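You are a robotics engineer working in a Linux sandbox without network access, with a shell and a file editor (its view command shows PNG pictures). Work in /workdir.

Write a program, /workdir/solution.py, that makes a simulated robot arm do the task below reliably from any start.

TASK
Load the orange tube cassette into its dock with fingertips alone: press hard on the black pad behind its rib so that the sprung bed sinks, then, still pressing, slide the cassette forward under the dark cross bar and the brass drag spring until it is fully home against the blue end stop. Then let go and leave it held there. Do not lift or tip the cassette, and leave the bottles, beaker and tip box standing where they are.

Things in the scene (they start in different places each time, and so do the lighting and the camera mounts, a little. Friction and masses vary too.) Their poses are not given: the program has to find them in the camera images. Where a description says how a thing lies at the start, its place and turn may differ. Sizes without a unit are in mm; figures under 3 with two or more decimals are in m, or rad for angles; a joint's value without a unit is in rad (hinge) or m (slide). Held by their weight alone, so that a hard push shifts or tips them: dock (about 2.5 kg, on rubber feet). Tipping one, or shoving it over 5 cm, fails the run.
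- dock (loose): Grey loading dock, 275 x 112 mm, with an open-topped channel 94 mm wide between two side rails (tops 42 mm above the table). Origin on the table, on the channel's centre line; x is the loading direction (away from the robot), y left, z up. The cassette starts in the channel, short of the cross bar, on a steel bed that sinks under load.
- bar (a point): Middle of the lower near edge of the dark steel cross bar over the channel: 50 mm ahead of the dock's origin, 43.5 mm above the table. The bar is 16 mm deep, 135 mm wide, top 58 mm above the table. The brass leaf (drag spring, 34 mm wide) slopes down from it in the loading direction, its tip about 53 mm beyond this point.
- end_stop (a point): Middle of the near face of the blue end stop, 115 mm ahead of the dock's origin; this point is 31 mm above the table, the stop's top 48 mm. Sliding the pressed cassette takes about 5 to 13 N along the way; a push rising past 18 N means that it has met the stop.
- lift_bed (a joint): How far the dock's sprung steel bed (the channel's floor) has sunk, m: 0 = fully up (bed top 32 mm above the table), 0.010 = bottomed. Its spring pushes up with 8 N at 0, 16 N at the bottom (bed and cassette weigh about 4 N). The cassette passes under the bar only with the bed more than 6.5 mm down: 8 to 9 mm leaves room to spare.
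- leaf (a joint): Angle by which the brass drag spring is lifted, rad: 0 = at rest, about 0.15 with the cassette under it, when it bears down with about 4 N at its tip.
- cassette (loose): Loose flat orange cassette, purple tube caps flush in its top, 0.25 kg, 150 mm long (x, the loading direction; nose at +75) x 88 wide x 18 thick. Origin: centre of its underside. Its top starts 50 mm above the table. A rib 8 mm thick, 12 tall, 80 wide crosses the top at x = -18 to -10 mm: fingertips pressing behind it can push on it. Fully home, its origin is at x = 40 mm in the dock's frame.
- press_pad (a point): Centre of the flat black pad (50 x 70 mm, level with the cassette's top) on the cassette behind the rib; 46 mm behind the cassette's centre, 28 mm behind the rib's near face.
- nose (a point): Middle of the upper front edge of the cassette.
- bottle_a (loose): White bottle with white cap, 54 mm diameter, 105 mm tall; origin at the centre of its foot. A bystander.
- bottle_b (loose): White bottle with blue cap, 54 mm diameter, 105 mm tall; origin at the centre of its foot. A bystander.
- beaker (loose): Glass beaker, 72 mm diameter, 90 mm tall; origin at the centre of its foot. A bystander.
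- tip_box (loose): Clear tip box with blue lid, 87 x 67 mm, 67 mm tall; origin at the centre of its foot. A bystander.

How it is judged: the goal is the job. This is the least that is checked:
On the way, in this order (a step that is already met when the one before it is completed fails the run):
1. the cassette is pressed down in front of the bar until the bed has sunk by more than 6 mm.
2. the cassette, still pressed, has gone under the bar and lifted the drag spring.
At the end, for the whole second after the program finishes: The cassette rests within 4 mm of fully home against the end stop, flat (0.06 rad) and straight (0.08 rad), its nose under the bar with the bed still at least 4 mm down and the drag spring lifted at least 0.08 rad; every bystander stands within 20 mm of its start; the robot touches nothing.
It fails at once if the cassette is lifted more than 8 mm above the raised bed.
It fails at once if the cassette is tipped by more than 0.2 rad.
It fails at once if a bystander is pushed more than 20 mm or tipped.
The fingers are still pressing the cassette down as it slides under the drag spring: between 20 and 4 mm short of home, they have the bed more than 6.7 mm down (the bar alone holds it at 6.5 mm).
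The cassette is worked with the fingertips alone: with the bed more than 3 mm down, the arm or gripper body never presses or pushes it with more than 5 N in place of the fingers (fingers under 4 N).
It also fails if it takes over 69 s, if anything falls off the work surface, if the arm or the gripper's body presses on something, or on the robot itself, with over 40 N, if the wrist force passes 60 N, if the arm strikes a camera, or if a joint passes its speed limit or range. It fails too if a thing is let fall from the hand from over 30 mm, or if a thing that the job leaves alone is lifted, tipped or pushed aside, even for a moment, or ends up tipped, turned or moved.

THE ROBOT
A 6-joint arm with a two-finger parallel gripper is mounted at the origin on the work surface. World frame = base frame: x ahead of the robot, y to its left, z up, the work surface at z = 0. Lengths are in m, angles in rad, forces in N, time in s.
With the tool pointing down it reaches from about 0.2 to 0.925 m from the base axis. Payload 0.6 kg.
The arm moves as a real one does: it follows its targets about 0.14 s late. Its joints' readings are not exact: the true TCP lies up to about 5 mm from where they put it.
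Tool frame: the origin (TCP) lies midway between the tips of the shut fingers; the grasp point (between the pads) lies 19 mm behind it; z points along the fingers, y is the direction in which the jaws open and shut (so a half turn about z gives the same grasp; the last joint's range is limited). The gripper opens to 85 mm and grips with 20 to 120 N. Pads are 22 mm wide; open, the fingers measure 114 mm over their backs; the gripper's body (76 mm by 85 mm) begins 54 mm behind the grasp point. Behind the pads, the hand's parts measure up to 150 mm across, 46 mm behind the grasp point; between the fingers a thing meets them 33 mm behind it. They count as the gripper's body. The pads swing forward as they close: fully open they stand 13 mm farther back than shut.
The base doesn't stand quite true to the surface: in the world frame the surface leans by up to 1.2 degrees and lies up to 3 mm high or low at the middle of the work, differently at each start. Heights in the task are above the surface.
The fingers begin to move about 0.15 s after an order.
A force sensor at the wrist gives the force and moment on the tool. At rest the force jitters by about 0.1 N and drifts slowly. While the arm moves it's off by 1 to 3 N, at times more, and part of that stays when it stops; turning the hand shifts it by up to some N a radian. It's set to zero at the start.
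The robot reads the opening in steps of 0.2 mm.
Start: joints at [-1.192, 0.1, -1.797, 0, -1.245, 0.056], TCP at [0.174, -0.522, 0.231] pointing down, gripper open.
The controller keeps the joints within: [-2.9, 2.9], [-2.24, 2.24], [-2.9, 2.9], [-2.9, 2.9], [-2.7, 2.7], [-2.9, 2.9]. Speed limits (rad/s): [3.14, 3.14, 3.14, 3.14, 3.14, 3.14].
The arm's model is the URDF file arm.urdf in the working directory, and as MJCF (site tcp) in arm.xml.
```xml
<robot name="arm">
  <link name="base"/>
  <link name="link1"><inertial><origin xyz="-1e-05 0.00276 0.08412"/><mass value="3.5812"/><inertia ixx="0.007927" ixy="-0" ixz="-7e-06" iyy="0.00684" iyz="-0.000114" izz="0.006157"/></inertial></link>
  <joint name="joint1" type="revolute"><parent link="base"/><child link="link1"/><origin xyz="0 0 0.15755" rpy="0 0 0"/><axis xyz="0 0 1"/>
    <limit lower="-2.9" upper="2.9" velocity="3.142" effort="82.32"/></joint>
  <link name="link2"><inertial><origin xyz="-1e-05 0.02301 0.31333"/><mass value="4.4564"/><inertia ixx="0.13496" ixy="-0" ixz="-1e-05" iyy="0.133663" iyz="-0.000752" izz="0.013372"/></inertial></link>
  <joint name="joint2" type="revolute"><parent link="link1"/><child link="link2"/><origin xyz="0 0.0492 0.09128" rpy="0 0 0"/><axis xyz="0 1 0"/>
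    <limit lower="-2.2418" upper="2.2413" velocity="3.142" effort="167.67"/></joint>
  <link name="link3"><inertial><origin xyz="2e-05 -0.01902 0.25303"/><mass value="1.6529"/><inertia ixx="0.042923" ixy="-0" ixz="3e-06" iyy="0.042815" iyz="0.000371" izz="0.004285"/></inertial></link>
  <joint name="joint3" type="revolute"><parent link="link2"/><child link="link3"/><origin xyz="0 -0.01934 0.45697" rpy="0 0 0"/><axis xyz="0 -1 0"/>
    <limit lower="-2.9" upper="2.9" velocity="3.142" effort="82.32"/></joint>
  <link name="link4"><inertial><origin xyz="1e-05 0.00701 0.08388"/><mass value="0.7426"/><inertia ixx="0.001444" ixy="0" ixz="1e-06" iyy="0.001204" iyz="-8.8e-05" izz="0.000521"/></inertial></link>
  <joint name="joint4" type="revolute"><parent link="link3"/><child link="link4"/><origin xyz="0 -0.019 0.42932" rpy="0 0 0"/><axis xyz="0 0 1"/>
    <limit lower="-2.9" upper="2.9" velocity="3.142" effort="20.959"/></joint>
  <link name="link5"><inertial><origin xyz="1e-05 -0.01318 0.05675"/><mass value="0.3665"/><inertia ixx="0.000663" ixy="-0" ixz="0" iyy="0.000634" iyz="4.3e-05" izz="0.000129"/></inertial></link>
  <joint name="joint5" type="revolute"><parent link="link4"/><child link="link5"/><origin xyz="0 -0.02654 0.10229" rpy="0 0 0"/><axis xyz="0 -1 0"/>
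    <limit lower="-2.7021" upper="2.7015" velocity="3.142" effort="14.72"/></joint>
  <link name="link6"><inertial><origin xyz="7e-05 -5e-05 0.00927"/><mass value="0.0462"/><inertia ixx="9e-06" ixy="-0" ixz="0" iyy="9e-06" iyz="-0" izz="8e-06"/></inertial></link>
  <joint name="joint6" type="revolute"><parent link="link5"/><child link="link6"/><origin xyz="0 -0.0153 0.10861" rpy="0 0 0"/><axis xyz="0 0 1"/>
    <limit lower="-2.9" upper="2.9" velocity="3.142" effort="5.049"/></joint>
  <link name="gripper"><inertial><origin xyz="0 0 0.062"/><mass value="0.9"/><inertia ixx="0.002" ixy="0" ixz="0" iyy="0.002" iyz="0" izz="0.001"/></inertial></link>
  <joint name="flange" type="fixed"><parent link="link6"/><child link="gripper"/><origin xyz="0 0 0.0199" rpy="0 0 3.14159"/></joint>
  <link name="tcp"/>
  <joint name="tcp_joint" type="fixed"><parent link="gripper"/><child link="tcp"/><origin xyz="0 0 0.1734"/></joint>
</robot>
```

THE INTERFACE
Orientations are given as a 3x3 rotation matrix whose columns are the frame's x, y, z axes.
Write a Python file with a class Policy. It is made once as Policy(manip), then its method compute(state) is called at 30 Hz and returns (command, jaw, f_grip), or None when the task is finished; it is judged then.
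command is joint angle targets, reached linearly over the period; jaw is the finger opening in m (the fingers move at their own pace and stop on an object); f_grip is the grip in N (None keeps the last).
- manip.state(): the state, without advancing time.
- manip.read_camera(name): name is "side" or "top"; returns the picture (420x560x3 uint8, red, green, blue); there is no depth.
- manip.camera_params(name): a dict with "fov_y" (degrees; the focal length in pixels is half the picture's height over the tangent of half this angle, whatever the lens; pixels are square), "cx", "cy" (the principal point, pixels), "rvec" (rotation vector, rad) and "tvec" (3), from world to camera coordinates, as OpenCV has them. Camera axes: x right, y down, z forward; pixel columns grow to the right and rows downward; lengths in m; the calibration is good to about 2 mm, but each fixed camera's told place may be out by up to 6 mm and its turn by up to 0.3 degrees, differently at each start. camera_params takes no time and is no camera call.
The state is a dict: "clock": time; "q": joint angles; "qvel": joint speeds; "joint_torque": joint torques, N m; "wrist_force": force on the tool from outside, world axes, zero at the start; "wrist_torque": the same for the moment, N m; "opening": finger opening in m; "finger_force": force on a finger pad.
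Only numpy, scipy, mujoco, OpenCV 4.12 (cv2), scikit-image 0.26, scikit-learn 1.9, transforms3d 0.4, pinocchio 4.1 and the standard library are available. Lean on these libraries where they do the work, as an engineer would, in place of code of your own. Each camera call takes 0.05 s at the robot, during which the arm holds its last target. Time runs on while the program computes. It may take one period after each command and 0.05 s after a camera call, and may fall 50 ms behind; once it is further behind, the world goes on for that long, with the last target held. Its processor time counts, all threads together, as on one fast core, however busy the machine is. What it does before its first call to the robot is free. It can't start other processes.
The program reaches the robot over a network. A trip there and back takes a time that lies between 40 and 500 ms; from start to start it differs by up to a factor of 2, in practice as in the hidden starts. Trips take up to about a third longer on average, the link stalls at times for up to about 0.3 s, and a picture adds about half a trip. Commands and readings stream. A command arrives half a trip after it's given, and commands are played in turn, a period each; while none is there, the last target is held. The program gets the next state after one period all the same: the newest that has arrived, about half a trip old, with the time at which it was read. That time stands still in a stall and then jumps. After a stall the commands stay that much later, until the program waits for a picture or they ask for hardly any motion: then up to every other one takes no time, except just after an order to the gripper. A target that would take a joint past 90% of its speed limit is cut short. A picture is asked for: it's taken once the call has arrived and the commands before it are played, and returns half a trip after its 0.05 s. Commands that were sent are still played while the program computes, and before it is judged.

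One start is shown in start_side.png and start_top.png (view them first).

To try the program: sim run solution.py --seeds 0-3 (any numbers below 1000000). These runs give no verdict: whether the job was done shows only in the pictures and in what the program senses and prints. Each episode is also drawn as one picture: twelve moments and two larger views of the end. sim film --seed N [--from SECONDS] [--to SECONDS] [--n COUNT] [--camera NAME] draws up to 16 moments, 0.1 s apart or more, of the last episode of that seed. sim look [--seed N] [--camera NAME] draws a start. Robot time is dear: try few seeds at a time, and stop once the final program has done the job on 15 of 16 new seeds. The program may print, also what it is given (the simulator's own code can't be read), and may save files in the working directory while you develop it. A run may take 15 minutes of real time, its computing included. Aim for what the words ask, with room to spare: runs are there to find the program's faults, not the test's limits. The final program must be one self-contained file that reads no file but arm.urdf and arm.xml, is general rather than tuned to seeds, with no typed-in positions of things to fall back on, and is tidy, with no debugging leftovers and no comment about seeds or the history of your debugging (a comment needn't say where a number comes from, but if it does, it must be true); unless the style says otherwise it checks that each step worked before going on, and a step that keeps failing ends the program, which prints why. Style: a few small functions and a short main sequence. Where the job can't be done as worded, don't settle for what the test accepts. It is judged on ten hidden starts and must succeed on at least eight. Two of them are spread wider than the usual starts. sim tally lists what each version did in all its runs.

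View /workdir/start_side.png

View /workdir/start_top.png

```bash
cd /workdir; ls -la; cat arm.xml; sim --help; nproc
```

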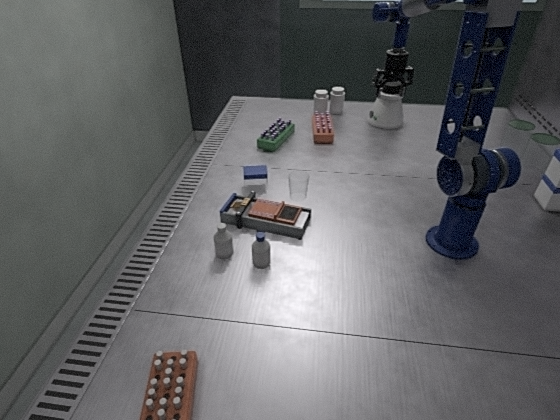

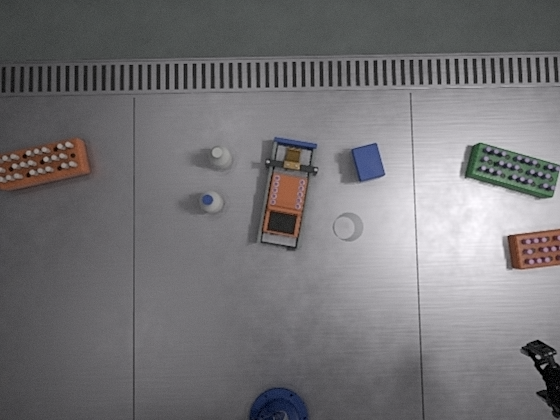

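```text
total 676
drwxr-xr-x  3 agent agent   4096 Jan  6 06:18 .
drwxr-xr-x 23 root  root    4096 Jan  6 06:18 ..
-rw-r--r--  1 agent agent   3026 Jan  1  1970 arm.urdf
-rw-r--r--  1 agent agent   2065 Jan  1  1970 arm.xml
drwxr-xr-x  2 agent agent   4096 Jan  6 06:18 pics
-rw-r--r--  1 agent agent 361367 Jan  1  1970 start_side.png
-rw-r--r--  1 agent agent 303564 Jan  1  1970 start_top.png
<mujoco model="arm">
  <compiler angle="radian" eulerseq="XYZ"/>
  <worldbody>
    <body name="link1" pos="0 0 0.15755" euler="0 0 0">
      <joint name="joint1" axis="0 0 1" range="-2.9 2.9" armature="1.83"/>
      <inertial pos="-1e-05 0.00276 0.08412" mass="3.5812" fullinertia="0.007927 0.00684 0.006157 -0 -7e-06 -0.000114"/>
      <body name="link2" pos="0 0.0492 0.09128" euler="0 0 0">
        <joint name="joint2" axis="0 1 0" range="-2.2418 2.2413" armature="4.4"/>
        <inertial pos="-1e-05 0.02301 0.31333" mass="4.4564" fullinertia="0.13496 0.133663 0.013372 -0 -1e-05 -0.000752"/>
        <body name="link3" pos="0 -0.01934 0.45697" euler="0 0 0">
          <joint name="joint3" axis="0 -1 0" range="-2.9 2.9" armature="1.55"/>
          <inertial pos="2e-05 -0.01902 0.25303" mass="1.6529" fullinertia="0.042923 0.042815 0.004285 -0 3e-06 0.000371"/>
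          <body name="link4" pos="0 -0.019 0.42932" euler="0 0 0">
            <joint name="joint4" axis="0 0 1" range="-2.9 2.9" armature="0.279"/>
            <inertial pos="1e-05 0.00701 0.08388" mass="0.7426" fullinertia="0.001444 0.001204 0.000521 0 1e-06 -8.8e-05"/>
            <body name="link5" pos="0 -0.02654 0.10229" euler="0 0 0">
              <joint name="joint5" axis="0 -1 0" range="-2.7021 2.7015" armature="0.238"/>
              <inertial pos="1e-05 -0.01318 0.05675" mass="0.3665" fullinertia="0.000663 0.000634 0.000129 -0 0 4.3e-05"/>
              <body name="link6" pos="0 -0.0153 0.10861" euler="0 0 0">
                <joint name="joint6" axis="0 0 1" range="-2.9 2.9" armature="0.00859"/>
                <inertial pos="7e-05 -5e-05 0.00927" mass="0.0462" fullinertia="9e-06 9e-06 8e-06 -0 0 -0"/>
                <body name="gripper" pos="0 0 0.0199" euler="0 0 3.14159">
                  <inertial pos="0 0 0.062" mass="0.9" diaginertia="0.002 0.002 0.001"/>
                  <site name="tcp" pos="0 0 0.1734"/>
                </body>
              </body>
            </body>
          </body>
        </body>
      </body>
    </body>
  </worldbody>
</mujoco>usage: sim [-h] {run,look,film,tally} ...

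positional arguments:
  {run,look,film,tally}

options:
  -h, --help            show this help message and exit
4
```

```bash
cd /workdir; sim run --help; sim look --help; sim film --help; ls pics; python -c "
import cv2
a=cv2.imread('start_top.png');b=cv2.imread('start_side.png')
a=cv2.resize(a[125:265,220:360],None,fx=6,fy=6,interpolation=cv2.INTER_CUBIC)
b=cv2.resize(b[150:290,195:335],None,fx=6,fy=6,interpolation=cv2.INTER_CUBIC)
cv2.imwrite('/tmp/z.png',cv2.hconcat([a,b]))"
```

View /tmp/z.png

```text
usage: sim run [-h] [--seeds SEEDS] [--film] program

positional arguments:
  program

options:
  -h, --help     show this help message and exit
  --seeds SEEDS
  --film
usage: sim look [-h] [--seed SEED] [--camera CAMERA]

options:
  -h, --help       show this help message and exit
  --seed SEED
  --camera CAMERA
usage: sim film [-h] [--seed SEED] [--from START] [--to STOP] [--n N]
                [--camera CAMERA]

options:
  -h, --help       show this help message and exit
  --seed SEED
  --from START
  --to STOP
  --n N
  --camera CAMERA
```

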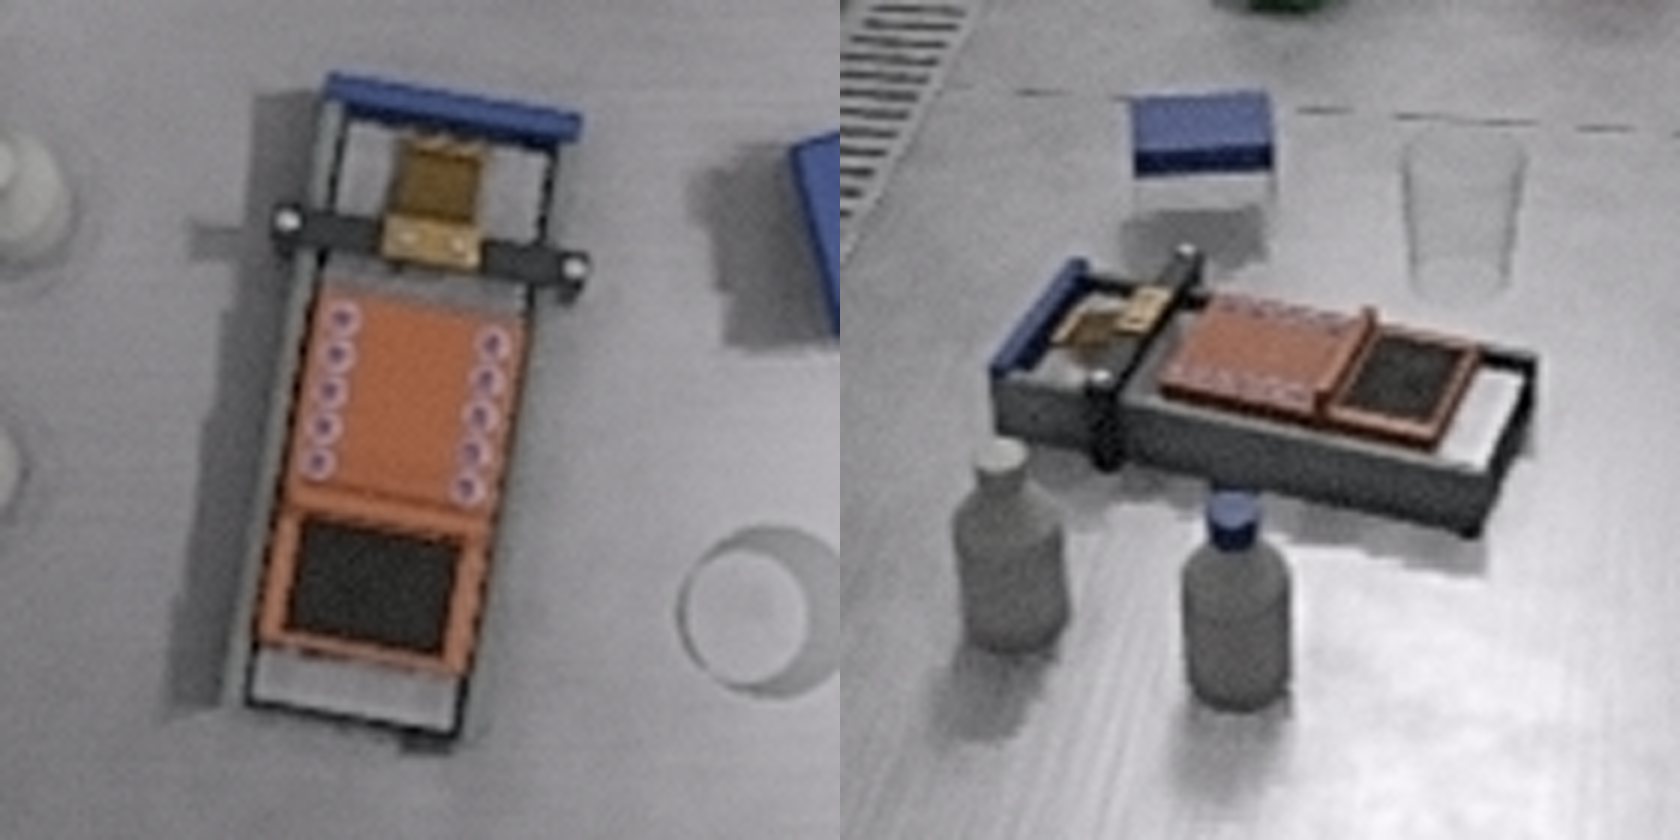

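```bash
cd /workdir; mkdir -p data; cat > capture.py <<'E'
import numpy as np, pickle, time, os
class Policy:
    def __init__(s,m):
        s.m=m; s.n=0; s.q=np.array(m.state()['q']); s.d={'clk':[]}
        print(m.state())
    def compute(s,st):
        s.n+=1
        s.d['clk'].append(st['clock'])
        if s.n==2:
            for c in('top','side'):
                t=s.m.state()['clock']
                s.d[c]=[s.m.read_camera(c) for _ in range(2)]; s.d[c+'_p']=s.m.camera_params(c)
                print(c,s.d[c+'_p'],t,s.m.state()['clock'])
        if s.n>12:
            print(np.round(s.d['clk'],3))
            k=len(os.listdir('/workdir/data'))
            pickle.dump(s.d,open('/workdir/data/cap_%d_%d.pkl'%(k,int(abs(s.d['top_p']['tvec'][0])*1e6)),'wb'))
            return None
        return s.q,0.085,None
E
sim run capture.py --seeds 0-5; ls data pics
```

```text
seed 0: ran (2.57 s)
  peaks (forces smoothed over 0.04 s; joint_speed as a share of its limit): {'wrist_N': 0.02, 'joint_speed': 0.0}
  printed:
    {'clock': 0.0, 'q': array([-1.19159947e+00,  9.98120099e-02, -1.79843106e+00,  6.63542325e-05,
           -1.24476093e+00,  5.63892993e-02]), 'qvel': array([ 2.02997745e-04, -4.11138129e-04, -1.17094457e-03, -5.34256264e-04,
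           -8.27302186e-04, -4.71428343e-05]), 'joint_torque': array([-8.50612164e-02, -1.88868538e+01,  1.40911712e+01, -4.61313347e-01,
            4.50532410e-02,  3.05640261e-03]), 'wrist_force': array([0., 0., 0.]), 'wrist_torque': array([-7.45130572e-05, -1.04842252e-03,  6.34201686e-04]), 'finger_force': 0.0, 'opening': 0.08547}
    top {'fov_y': 48.748562592169, 'cx': 277.9731249786973, 'cy': 208.1324026472895, 'rvec': array([ 2.1640005 , -2.18082808,  0.08584534]), 'tvec': array([0.00287769, 0.55937147, 1.15662601])} 0.0 0.3917
    side {'fov_y': 58.24617347871041, 'cx': 275.1109468074304, 'cy': 215.39313499380546, 'rvec': array([ 0.26961749, -2.73296282,  1.37281466]), 'tvec': array([0.54589553, 0.11875142, 1.10276284])} 0.3917 0.7917
    [0.    0.    0.825 0.858 0.892 0.925 0.958 0.992 1.025 1.058 1.092 1.125
     1.158]
seed 1: ran (2.55 s)
  peaks (forces smoothed over 0.04 s; joint_speed as a share of its limit): {'wrist_N': 0.02, 'joint_speed': 0.0}
  printed:
    {'clock': 0.0, 'q': array([-1.19161226e+00,  1.00321978e-01, -1.79843570e+00,  4.64661541e-05,
           -1.24475498e+00,  5.64024811e-02]), 'qvel': array([-0.00031787,  0.00020338, -0.00100556, -0.00012026,  0.00138979,
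            0.00046498]), 'joint_torque': array([ 2.66886539e-01, -1.69130385e+01,  1.40573873e+01, -4.21328791e-01,
            4.21177300e-02,  7.05288918e-03]), 'wrist_force': array([0., 0., 0.]), 'wrist_torque': array([0.01215181, 0.00810074, 0.00457894]), 'finger_force': 0.0, 'opening': 0.08547}
    top {'fov_y': 48.748562592169, 'cx': 277.9731249786973, 'cy': 208.1324026472895, 'rvec': array([ 2.15767635, -2.20168762,  0.08804518]), 'tvec': array([0.02469747, 0.55530719, 1.18001303])} 0.0 0.3833
    side {'fov_y': 58.24617347871041, 'cx': 275.1109468074304, 'cy': 215.39313499380546, 'rvec': array([ 0.21846877, -2.73563471,  1.37434774]), 'tvec': array([0.54887608, 0.09372594, 1.129095  ])} 0.3833 0.775
    [0.    0.    0.808 0.842 0.875 0.908 0.942 0.975 1.008 1.05  1.075 1.108
     1.15 ]
seed 2: ran (2.61 s)
  peaks (forces smoothed over 0.04 s; joint_speed as a share of its limit): {'wrist_N': 0.02, 'joint_speed': 0.0}
  printed:
    {'clock': 0.0, 'q': array([-1.19158396e+00,  1.00317284e-01, -1.79843580e+00,  6.84971478e-05,
           -1.24476587e+00,  5.64064682e-02]), 'qvel': array([-1.39512389e-04, -2.68072048e-04, -8.33923595e-05,  4.22964639e-04,
            1.24938819e-03, -6.28317189e-04]), 'joint_torque': array([-1.67013404e-01, -1.67668576e+01,  1.40955164e+01, -4.70095453e-01,
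            4.70159263e-02, -5.43253187e-03]), 'wrist_force': array([0., 0., 0.]), 'wrist_torque': array([-0.00018654,  0.00176539,  0.00133127]), 'finger_force': 0.0, 'opening': 0.08547}
    top {'fov_y': 48.748562592169, 'cx': 277.9731249786973, 'cy': 208.1324026472895, 'rvec': array([ 2.19371864, -2.16082899,  0.11788544]), 'tvec': array([-0.00888911,  0.56118282,  1.17551159])} 0.0 0.4083
    side {'fov_y': 58.24617347871041, 'cx': 275.1109468074304, 'cy': 215.39313499380546, 'rvec': array([ 0.26378598, -2.7282812 ,  1.34406129]), 'tvec': array([0.56001593, 0.1148158 , 1.13047447])} 0.4083 0.825
    [0.    0.    0.85  0.892 0.925 0.958 0.983 1.025 1.058 1.092 1.125 1.158
     1.192]
seed 3: ran (2.5 s)
  peaks (forces smoothed over 0.04 s; joint_speed as a share of its limit): {'wrist_N': 0.02, 'joint_speed': 0.0}
  printed:
    {'clock': 0.0, 'q': array([-1.19158054e+00,  1.00328039e-01, -1.79711931e+00,  7.44797865e-05,
           -1.24474742e+00,  5.63996603e-02]), 'qvel': array([-0.00023358,  0.00055511, -0.00050251,  0.00068545,  0.00099729,
           -0.00036438]), 'joint_torque': array([-3.37466035e-01, -1.71109489e+01,  1.48357351e+01, -4.82337712e-01,
            2.81299858e-02, -1.05570185e-03]), 'wrist_force': array([0., 0., 0.]), 'wrist_torque': array([-0.00956645,  0.00149837,  0.00729274]), 'finger_force': 0.0, 'opening': 0.08547}
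    top {'fov_y': 48.748562592169, 'cx': 277.9731249786973, 'cy': 208.1324026472895, 'rvec': array([ 2.19683634, -2.14679877,  0.07388229]), 'tvec': array([0.01238074, 0.53798044, 1.18094557])} 0.0 0.3583
    side {'fov_y': 58.24617347871041, 'cx': 275.1109468074304, 'cy': 215.39313499380546, 'rvec': array([ 0.23755387, -2.68911952,  1.41091771]), 'tvec': array([0.53101454, 0.11672521, 1.11283028])} 0.3583 0.7417
    [0.    0.    0.775 0.808 0.842 0.875 0.908 0.942 0.967 1.008 1.042 1.075
     1.1  ]
seed 4: ran (2.67 s)
  peaks (forces smoothed over 0.04 s; joint_speed as a share of its limit): {'wrist_N': 0.03, 'joint_speed': 0.0}
  printed:
    {'clock': 0.0, 'q': array([-1.19160838e+00,  1.00328137e-01, -1.79711597e+00,  5.98296379e-05,
           -1.24475551e+00,  5.63995019e-02]), 'qvel': array([-1.27513793e-04,  5.91627090e-05,  4.96361440e-05, -4.38712651e-04,
           -1.21648044e-03,  3.99925852e-04]), 'joint_torque': array([ 2.15551983e-01, -1.70373922e+01,  1.48577258e+01, -4.27148426e-01,
            2.39152681e-02, -4.11858640e-03]), 'wrist_force': array([0., 0., 0.]), 'wrist_torque': array([ 0.00169701, -0.00317398,  0.01485267]), 'finger_force': 0.0, 'opening': 0.08547}
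    top {'fov_y': 48.748562592169, 'cx': 277.9731249786973, 'cy': 208.1324026472895, 'rvec': array([ 2.18236913, -2.15772612,  0.08404234]), 'tvec': array([0.01239561, 0.5611462 , 1.18183399])} 0.0 0.4333
    side {'fov_y': 58.24617347871041, 'cx': 275.1109468074304, 'cy': 215.39313499380546, 'rvec': array([ 0.2071944 , -2.76420812,  1.37640673]), 'tvec': array([0.52691786, 0.11373375, 1.13154413])} 0.4333 0.875
    [0.    0.    0.908 0.942 0.975 1.    1.042 1.083 1.108 1.142 1.175 1.208
     1.242]
seed 5: ran (2.71 s)
  peaks (forces smoothed over 0.04 s; joint_speed as a share of its limit): {'wrist_N': 0.04, 'joint_speed': 0.0}
  printed:
    {'clock': 0.0, 'q': array([-1.19158973e+00,  9.98094806e-02, -1.79711734e+00,  5.98537616e-05,
           -1.24476496e+00,  5.63932123e-02]), 'qvel': array([ 0.00031506,  0.00064032, -0.00078514, -0.00053639,  0.00027957,
            0.0001193 ]), 'joint_torque': array([-1.41292705e-01, -1.87952891e+01,  1.49508129e+01, -4.60324157e-01,
            5.10487034e-02,  3.52578103e-03]), 'wrist_force': array([0., 0., 0.]), 'wrist_torque': array([-0.01429407, -0.00502738, -0.00121948]), 'finger_force': 0.0, 'opening': 0.08547}
    top {'fov_y': 48.748562592169, 'cx': 277.9731249786973, 'cy': 208.1324026472895, 'rvec': array([ 2.16187949, -2.19712382,  0.0913155 ]), 'tvec': array([0.01060651, 0.54682051, 1.16871713])} 0.0 0.4333
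    side {'fov_y': 58.24617347871041, 'cx': 275.1109468074304, 'cy': 215.39313499380546, 'rvec': array([ 0.21185412, -2.71477345,  1.36071924]), 'tvec': array([0.54274791, 0.10882013, 1.11928642])} 0.4333 0.9083
    [0.    0.    0.942 0.975 1.008 1.042 1.075 1.1   1.142 1.175 1.2   1.242
     1.275]
seed 0 drawn, picture: /workdir/pics/film_6_0.png
seed 1 drawn, picture: /workdir/pics/film_6_1.png
seed 2 drawn, picture: /workdir/pics/film_6_2.png
seed 3 drawn, picture: /workdir/pics/film_6_3.png
seed 4 drawn, picture: /workdir/pics/film_6_4.png
seed 5 drawn, picture: /workdir/pics/film_6_5.png
6 run
data:
cap_0_2877.pkl
cap_1_12380.pkl
cap_2_24697.pkl
cap_3_8889.pkl
cap_4_10606.pkl
cap_5_12395.pkl

pics:
film_6_0.png
film_6_1.png
film_6_2.png
film_6_3.png
film_6_4.png
film_6_5.png
```

```bash
cd /workdir; python -c "
import cv2,pickle,glob,numpy as np
D=[pickle.load(open(f,'rb')) for f in sorted(glob.glob('data/cap*'))]
for c in ('top','side'):
  I=[d[c][0][:,:,::-1] for d in D]
  cv2.imwrite('/tmp/%s.png'%c,np.vstack([np.hstack(I[:3]),np.hstack(I[3:])]))
for d in D:
  for c in ('top','side'):
    p=d[c+'_p'];R=cv2.Rodrigues(p['rvec'])[0];print(c,-R.T@p['tvec'], (d[c][0].astype(float)-d[c][1]).std())
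"
```

View /tmp/top.png

View /tmp/side.png

View /workdir/pics/film_6_0.png

```text
top [ 0.45593185 -0.01129273  1.20111909] 3.724630864442418
side [0.39438527 0.90295062 0.74654547] 3.8666920502048256
top [0.43817967 0.0057636  1.22154575] 2.9314042535389104
side [0.35910204 0.93083424 0.73388404] 3.827536314246275
top [0.45823036 0.01398965 1.22116175] 2.912181044766963
side [0.40610155 0.92635521 0.74956827] 5.405758602523423
top [0.44513216 0.01261505 1.22414497] 3.1474706960855294
side [0.38724835 0.91870362 0.781534  ] 3.685308172168456
top [0.44841189 0.0036947  1.20993306] 3.7662985363032946
side [0.37700806 0.90914731 0.76846294] 3.653257036757449
top [0.45347061 0.00387283 1.22724069] 2.7638741637929742
side [0.41831522 0.90108855 0.76421313] 4.664654007151824
```

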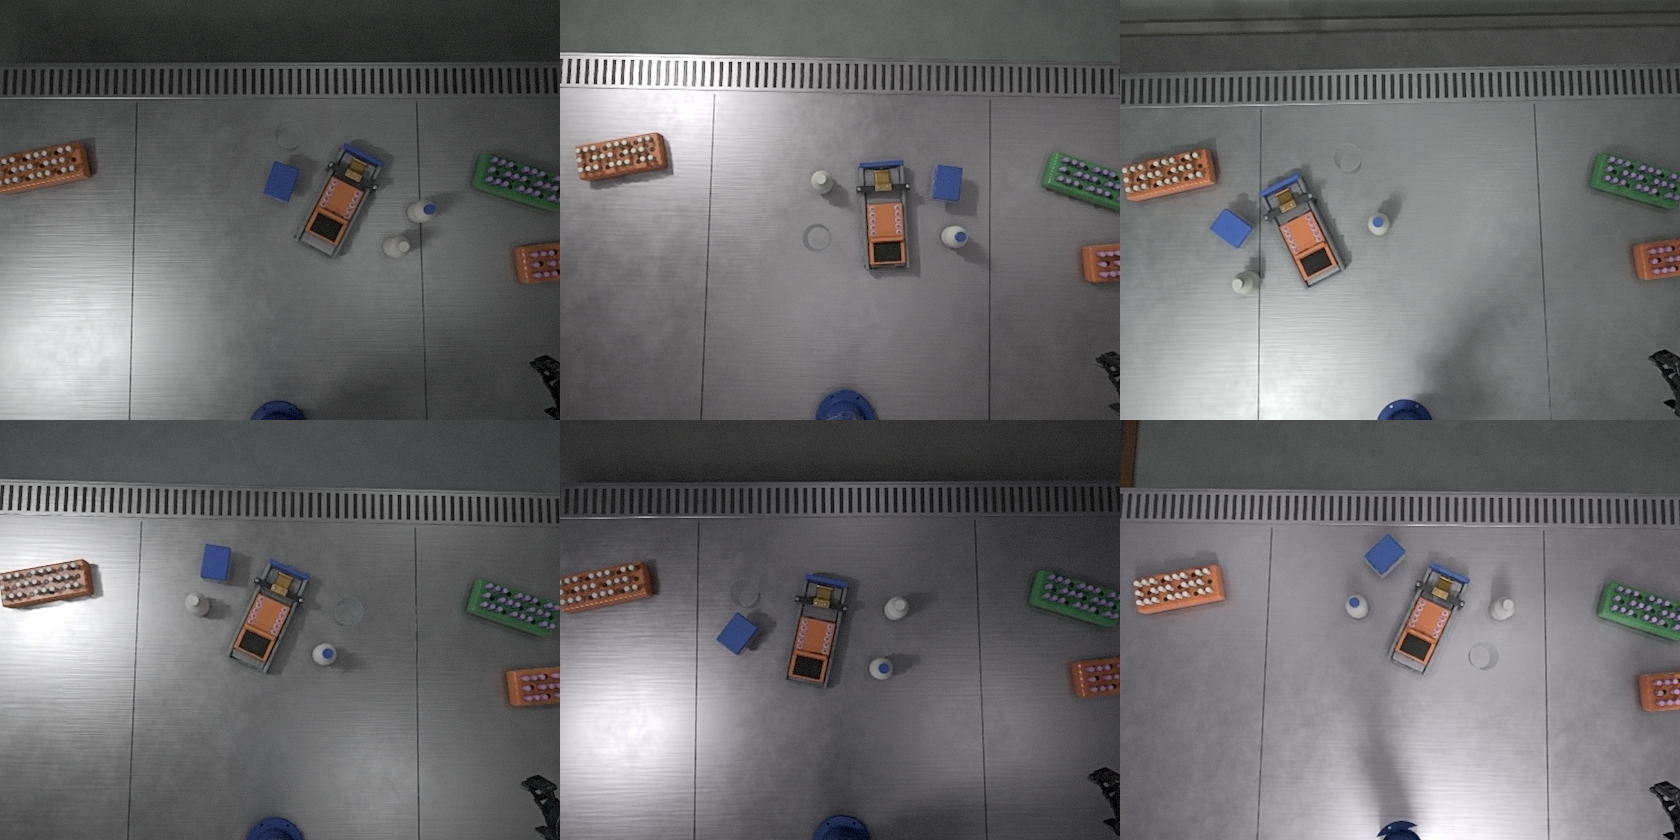

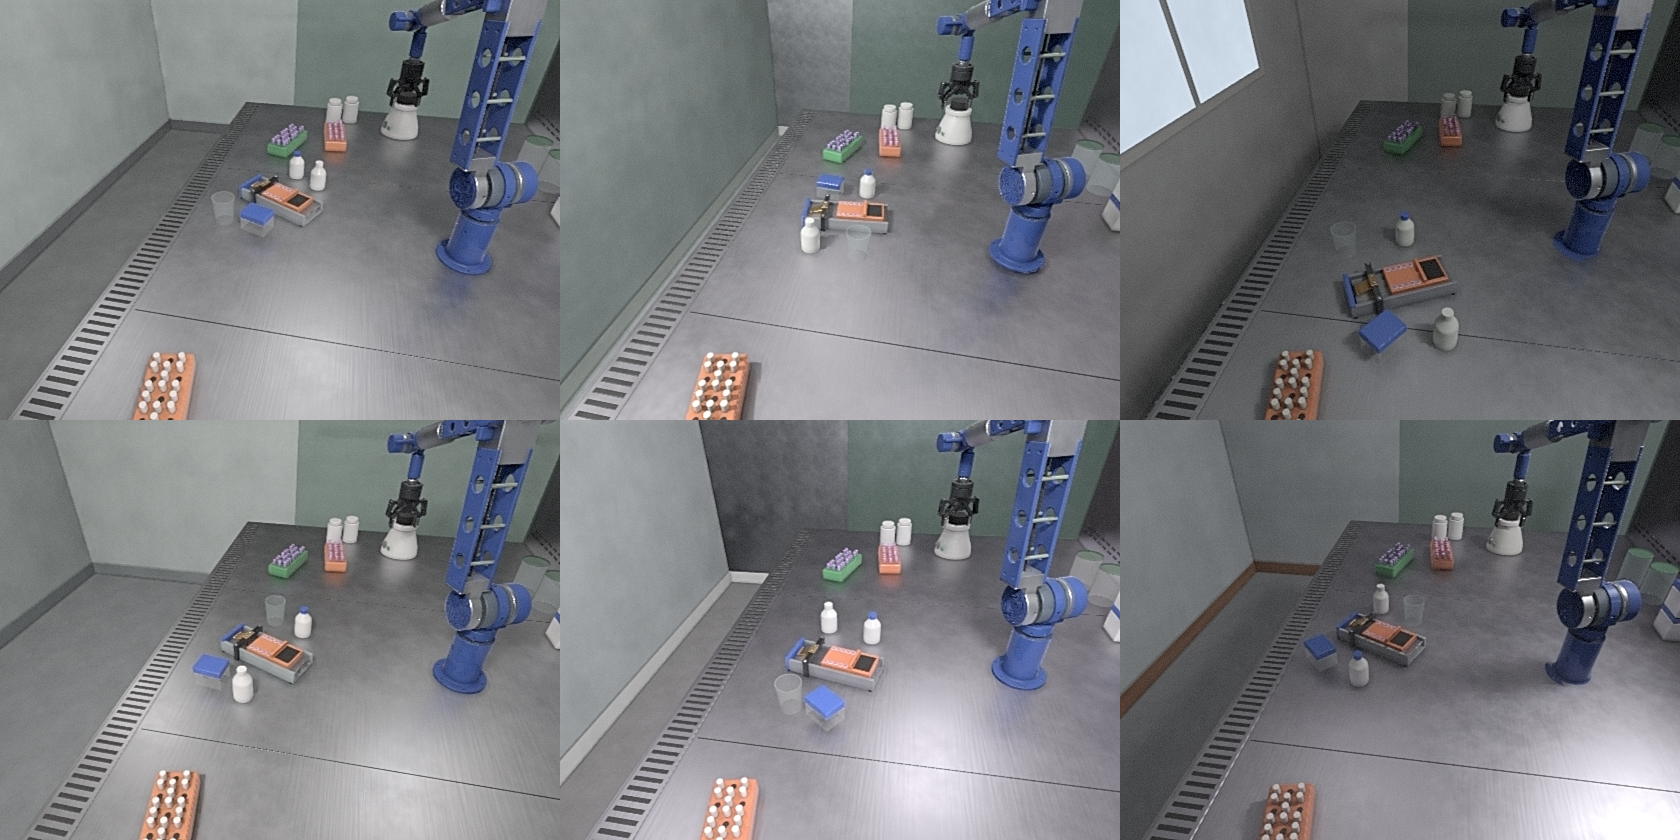

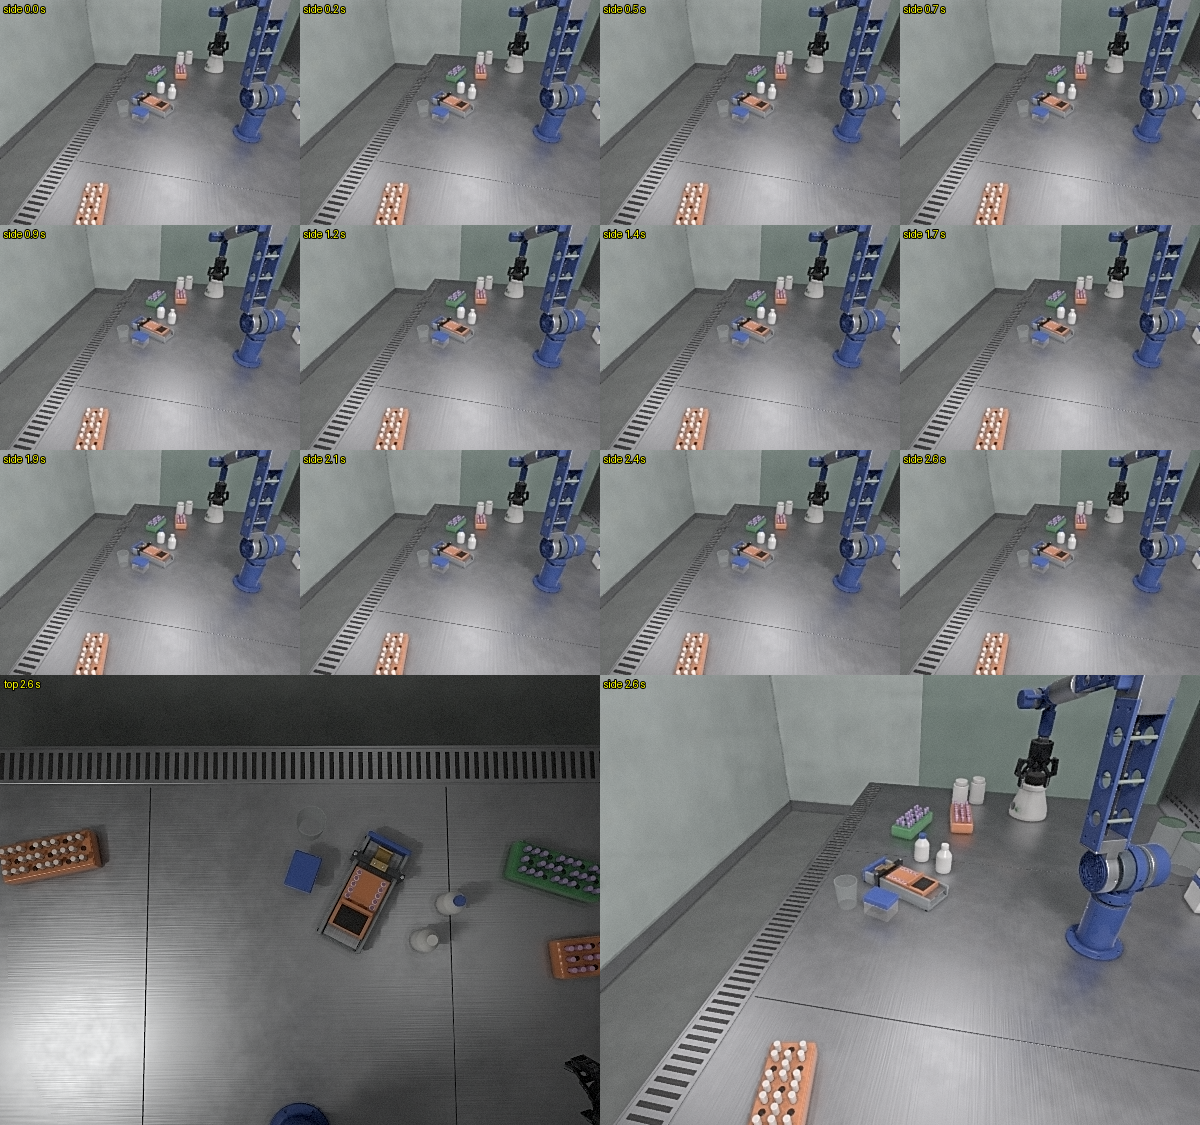

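```bash
cd /workdir; cat > vis.py <<'E'
import cv2, numpy as np
from scipy.optimize import minimize
from scipy.ndimage import map_coordinates
DECK_Z=0.050
class Camera:
    def __init__(self, p, shape):
        self.R = cv2.Rodrigues(np.asarray(p["rvec"], float))[0]
        self.t = np.asarray(p["tvec"], float)
        self.f = shape[0] / 2 / np.tan(np.radians(p["fov_y"]) / 2)
        self.c = np.array([p["cx"], p["cy"]])
    def project(self, pts):
        c = pts @ self.R.T + self.t
        return self.f * c[..., :2] / c[..., 2:] + self.c
    def on_plane(self, px, z):
        o = -self.R.T @ self.t
        d = np.append((np.asarray(px) - self.c) / self.f, 1) @ self.R
        return o + d * (z - o[2]) / d[2]
def place(pose, pts):
    c,s=np.cos(pose[2]),np.sin(pose[2])
    return pts@np.array([[c,s,0],[-s,c,0],[0,0,1]])+[pose[0],pose[1],0]
def grid(x0,x1,y0,y1,z,st):
    x,y=np.meshgrid(np.arange(x0+st/2,x1,st),np.arange(y0+st/2,y1,st),indexing='ij')
    return np.stack([x,y,np.full_like(x,z)],-1)
def orange(im):
    f=im.astype(np.float32); return (f[...,0]-(f[...,1]+f[...,2])/2)/(f.sum(-1)+30)
E
cat > t1.py <<'E'
from vis import *
import pickle,glob
out=[];out2=[]
for f in sorted(glob.glob('data/cap*')):
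    d=pickle.load(open(f,'rb')); im=np.mean(d['top'],0).astype(np.float32); cam=Camera(d['top_p'],im.shape)
    o=orange(im); m=(o>0.1).astype(np.uint8); m=cv2.morphologyEx(m,cv2.MORPH_CLOSE,np.ones((3,3)))
    cs,_=cv2.findContours(m,cv2.RETR_EXTERNAL,cv2.CHAIN_APPROX_NONE)
    for c in cs:
        if cv2.contourArea(c)<500: continue
        P=np.array([cam.on_plane(p,0.05)[:2] for p in c[:,0]],np.float32)
        (x,y),(w,h),a=cv2.minAreaRect(P)
        if w<h: w,h,a=h,w,a-90
        a=(a+90)%180-90
        print(f,np.round([x,y,w,h,a],3))
        if abs(y)<0.3:
            px=cam.project(place([x,y,np.radians(a)],grid(-.12,.22,-.08,.08,.05,.0005)[::-1,::-1])).astype(np.float32)
            out.append(cv2.remap(im,px,None,cv2.INTER_CUBIC)); out2.append(cv2.remap(o,px,None,cv2.INTER_CUBIC))
cv2.imwrite('/tmp/z.png',np.vstack([np.hstack(out)[...,::-1]*1.3,np.repeat(np.hstack(out2)[...,None]*500+100,3,2)]))
E
python t1.py
```

View /tmp/z.png

```text
data/cap_0_2877.pkl [  0.418  -0.639   0.116   0.093 -85.461]
data/cap_0_2877.pkl [  0.578  -0.155   0.213   0.094 -27.549]
data/cap_0_2877.pkl [  0.667   0.589   0.235   0.098 -79.405]
data/cap_1_12380.pkl [  0.413  -0.633   0.096   0.094 -88.651]
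data/cap_1_12380.pkl [ 0.474 -0.097  0.156  0.095  4.248]
data/cap_1_12380.pkl [  0.655   0.586   0.228   0.097 -78.853]
data/cap_2_24697.pkl [  0.41   -0.636   0.123   0.092 -84.618]
data/cap_2_24697.pkl [ 0.464  0.243  0.157  0.095 25.384]
data/cap_2_24697.pkl [  0.651   0.595   0.234   0.101 -78.38 ]
data/cap_3_8889.pkl [  0.421  -0.649   0.143   0.093 -84.334]
data/cap_3_8889.pkl [  0.563   0.04    0.156   0.096 -23.859]
data/cap_3_8889.pkl [  0.663   0.594   0.228   0.093 -78.177]
data/cap_4_10606.pkl [  0.412  -0.64    0.127   0.091 -84.674]
data/cap_4_10606.pkl [  0.494   0.069   0.157   0.095 -12.821]
data/cap_4_10606.pkl [  0.66    0.59    0.239   0.096 -79.067]
data/cap_5_12395.pkl [  0.408  -0.638   0.106   0.094 -86.682]
data/cap_5_12395.pkl [  0.555  -0.045   0.155   0.095 -24.672]
data/cap_5_12395.pkl [  0.653   0.585   0.23    0.102 -79.158]
data/cap_5_12395.pkl [ 1.019  0.741  0.183  0.037 -1.686]
[ WARN:0@1.534] global loadsave.cpp:1063 imwrite_ Unsupported depth image for selected encoder is fallbacked to CV_8U.
```

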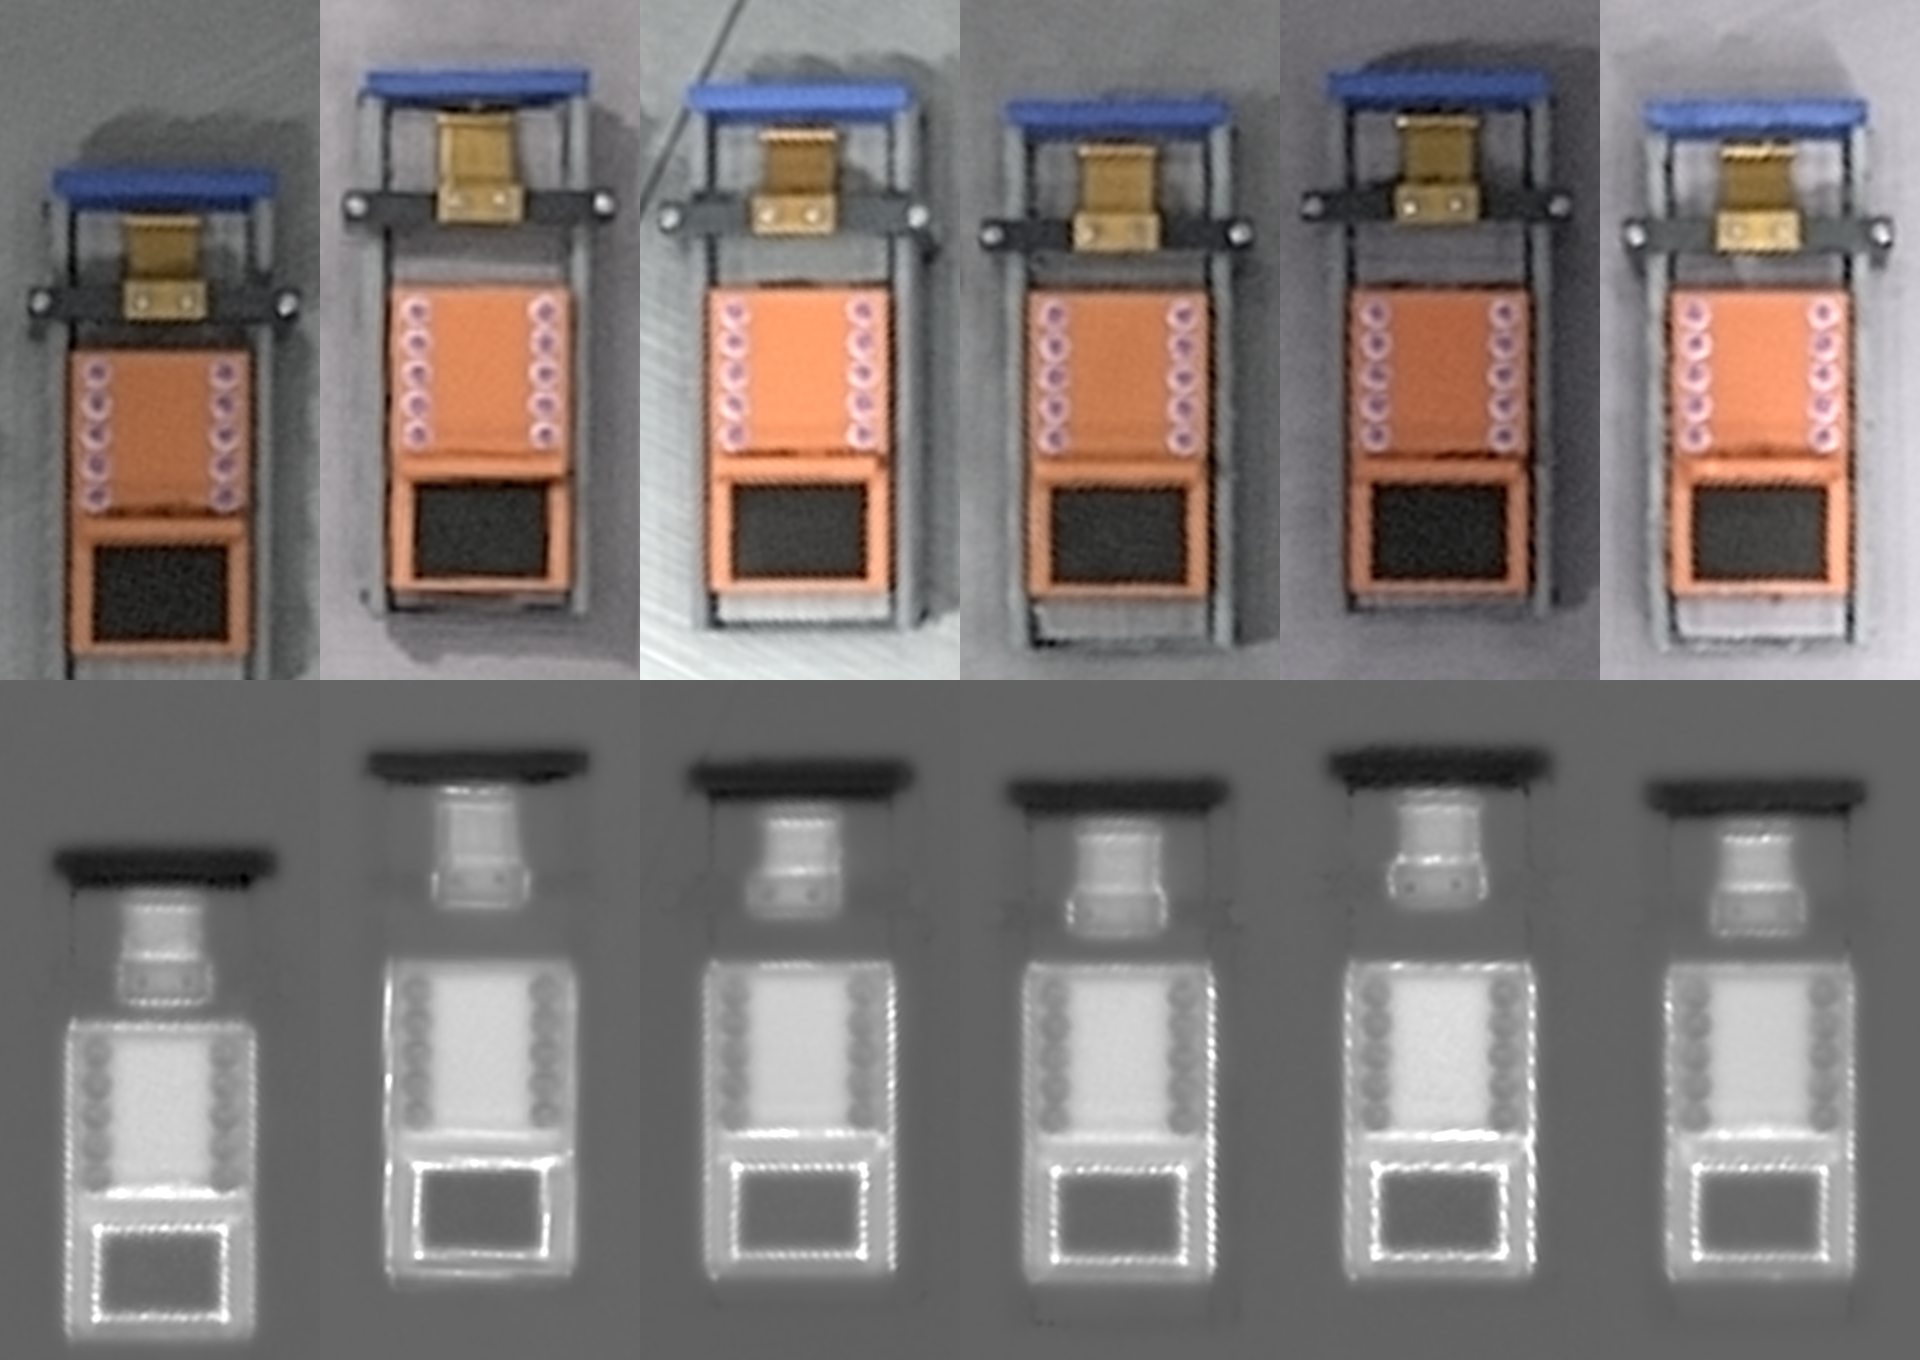

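```bash
cd /workdir; cat > base.py <<'E'
"""Load the tube cassette into its dock: find it, press it down, slide it home, let go."""
import os

import cv2
import mujoco
import numpy as np
from scipy.ndimage import map_coordinates
from scipy.optimize import minimize
from scipy.spatial.transform import Rotation

DT = 1 / 30

# Geometry (m): x along the loading direction, in the cassette's or the dock's frame.
DECK_Z = 0.050          # cassette's top on the raised bed
HELD_Z = 0.0435         # cassette's top under the bar
PAD_X = -0.046
RIB_X = -0.018
FRONT_X = 0.045         # a bare spot on the cassette's top, ahead of the rib
HOME_X = 0.040
FINGER_HALF = 0.011

# Flat colour models: (x0, x1, half width, warmth), later patches painted over earlier ones.
CASSETTE = [(-0.075, 0.075, 0.044, 1.0), (-0.071, -0.021, 0.035, 0.0)]
DOCK = [(0.050, 0.103, 0.018, 0.6), (0.115, 0.127, 0.056, -1.0)]


class Failure(Exception):
    """A step did not work."""


# ---------------------------------------------------------------- vision

def place(pose, points):
    """World coordinates of points given in the level frame pose = (x, y, yaw)."""
    return np.asarray(points) @ Rotation.from_euler("z", pose[2]).as_matrix().T + [pose[0], pose[1], 0]


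def locate(pose, point):
    """Coordinates of a world point in the level frame pose = (x, y, yaw)."""
    return (np.asarray(point) - [pose[0], pose[1], 0]) @ Rotation.from_euler("z", pose[2]).as_matrix()


def grid(x0, x1, half_width, z, step):
    x, y = np.meshgrid(np.arange(x0, x1 + step / 2, step),
                       np.arange(-half_width, half_width + step / 2, step), indexing="ij")
    return np.stack([x, y, np.full_like(x, z)], -1)


def paint(model, points, blur=0.002):
    """The warmth that a model predicts at points in its own frame."""
    x, y = points[..., 0], np.abs(points[..., 1])
    warmth = np.zeros_like(x)
    for x0, x1, half_width, value in model:
        inside = np.minimum(np.minimum(x - x0, x1 - x), half_width - y)
        warmth += (value - warmth) * (1 + np.tanh(inside / blur)) / 2
    return warmth


class TopView:
    """The top camera's picture as 'warmth' (red minus blue), addressed by world points."""

    def __init__(self, manip):
        picture = np.mean([manip.read_camera("top") for _ in range(2)], axis=0)
        params = manip.camera_params("top")
        self.warmth = picture[..., 0] - picture[..., 2]
        self.rotation = Rotation.from_rotvec(params["rvec"]).as_matrix()
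        self.shift = np.asarray(params["tvec"])
        self.focal = picture.shape[0] / 2 / np.tan(np.radians(params["fov_y"]) / 2)
        self.centre = np.array([params["cx"], params["cy"]])

    def sample(self, points):
        seen = points @ self.rotation.T + self.shift
        pixel = self.focal * seen[..., :2] / seen[..., 2:] + self.centre
        return map_coordinates(self.warmth, [pixel[..., 1], pixel[..., 0]], order=1)

    def search(self, model, z, step=0.005):
        """Coarse pose of the model anywhere in front of the robot."""
        table = grid(0.1, 1.0, 0.6, z, step)
        plan = self.sample(table).astype(np.float32)
        window = grid(-0.09, 0.09, 0.09, z, step)
        middle = len(window) // 2
        best = (-1, None)
        for yaw in np.radians(np.arange(-90, 91, 6)):
            template = paint(model, locate((0, 0, yaw), window), step).astype(np.float32)
            scores = cv2.matchTemplate(plan, template, cv2.TM_CCOEFF_NORMED)
            scores *= cv2.matchTemplate(plan, template / template.sum(), cv2.TM_CCORR) > 15
            _, score, _, (col, row) = cv2.minMaxLoc(scores)
            if score > best[0]:
                best = (score, np.append(table[row + middle, col + middle, :2], yaw))
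        return best[1]

    def fit(self, name, model, points, guesses):
        """Pose at which the picture correlates best with the model over the given points."""
        points = points.reshape(-1, 3)
        expected = paint(model, points)
        expected = (expected - expected.mean()) / np.linalg.norm(expected - expected.mean())

        def misfit(pose):
            seen = self.sample(place(pose, points))
            return -expected @ seen / (np.linalg.norm(seen - seen.mean()) + 1e-9)

        start = min(guesses, key=misfit)
        simplex = np.vstack([start, start + np.diag([0.003, 0.003, 0.03])])
        result = minimize(misfit, start, method="Nelder-Mead",
                          options={"initial_simplex": simplex, "xatol": 1e-4, "fatol": 1e-4})
        print(name, -result.fun)
        if -result.fun < 0.7:
            raise Failure(f"cannot make out the {name} (match {-result.fun:.2f})")
        return result.x


def along(pose, distances):
    """The pose, shifted by each distance along its own x axis."""
    return [np.append(place(pose, [d, 0, 0])[:2], pose[2]) for d in distances]


def find_start(view):
    """Poses of the dock and of the cassette lying in it."""
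    cassette = view.fit("cassette", CASSETTE, grid(-0.085, 0.081, 0.054, DECK_Z, 0.002),
                        [view.search(CASSETTE, DECK_Z)])
    dock = view.fit("dock", DOCK, grid(0.056, 0.138, 0.066, DECK_Z, 0.002),
                    along(cassette, np.arange(0.02, 0.10, 0.003)))
    return dock, cassette


# ---------------------------------------------------------------- arm

class Kinematics:
    def __init__(self):
        here = os.path.dirname(os.path.abspath(__file__))
        path = "arm.xml" if os.path.exists("arm.xml") else os.path.join(here, "arm.xml")
        self.model = mujoco.MjModel.from_xml_path(path)
        self.data = mujoco.MjData(self.model)
        self.site = self.model.site("tcp").id

    def forward(self, q):
        self.data.qpos[:] = q
        mujoco.mj_kinematics(self.model, self.data)
        return self.data.site_xpos[self.site].copy(), self.data.site_xmat[self.site].reshape(3, 3).copy()

    def inverse(self, position, rotation, q):
        q, jacobian = np.array(q, float), np.zeros((6, 6))
        for _ in range(100):
            p, r = self.forward(q)
            error = np.append(position - p, Rotation.from_matrix(rotation @ r.T).as_rotvec())
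            if np.linalg.norm(error) < 1e-6:
                return q
            mujoco.mj_comPos(self.model, self.data)
            mujoco.mj_jacSite(self.model, self.data, jacobian[:3], jacobian[3:], self.site)
            step = np.linalg.solve(jacobian.T @ jacobian + 1e-5 * np.eye(6), jacobian.T @ error)
            q += step / max(1, np.abs(step).max() / 0.2)
        raise Failure(f"cannot reach {np.round(position, 3)}")
E
cat > t2.py <<'E'
from base import *
import pickle,glob,time
class M:
    def __init__(s,d): s.d=d;s.i=0
    def read_camera(s,n): s.i+=1; return s.d[n][s.i%2]
    def camera_params(s,n): return s.d[n+'_p']
for f in sorted(glob.glob('data/cap*')):
    t=time.process_time();v=TopView(M(pickle.load(open(f,'rb'))));d,c=find_start(v)
    print(np.round(d,4),np.round(locate(d,[c[0],c[1],0])*1e3,1),round(c[2]-d[2],4),time.process_time()-t, v.sample(place(c,[[.03,0,.05]])))
k=Kinematics();print(k.forward([-1.192, 0.1, -1.797, 0, -1.245, 0.056]))
E
python t2.py
```

```text
cassette 0.8549999947470438
dock 0.9324083306378138
[ 0.5828 -0.1598 -0.481 ] [-37.5   2.    0. ] 0.0045 0.2994496529999999 [77.05441526]
cassette 0.8563270069882946
dock 0.9378595222423202
[ 0.5319 -0.0922  0.0828] [-57.1  -0.1   0. ] -0.0027 0.2884954590000004 [99.52188244]
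cassette 0.8589474616296982
dock 0.9395660347788859
[0.509  0.2646 0.442 ] [-49.5  -0.3   0. ] 0.0011 0.27023806100000014 [112.30537878]
cassette 0.8510692668812919
dock 0.9281353447051163
[ 0.6016  0.0235 -0.4123] [-43.9   0.2   0. ] -0.0049 0.2321191210000002 [90.59217064]
cassette 0.8531250627969278
dock 0.9399390443225273
[ 0.5489  0.0568 -0.2227] [-56.7  -0.3   0. ] -0.0033 0.292064211 [81.79933321]
cassette 0.8517502713218426
dock 0.9290716537553866
[ 0.5929 -0.0619 -0.4205] [-42.6  -0.1   0. ] -0.0115 0.2776870319999998 [106.27112486]
(array([ 0.17426497, -0.52160668,  0.23125307]), array([[ 3.17222186e-01, -9.48351234e-01, -1.50637673e-04],
       [-9.48351158e-01, -3.17222221e-01,  3.78469788e-04],
       [-4.06707907e-04,  2.27983982e-05, -9.99999917e-01]]))
```

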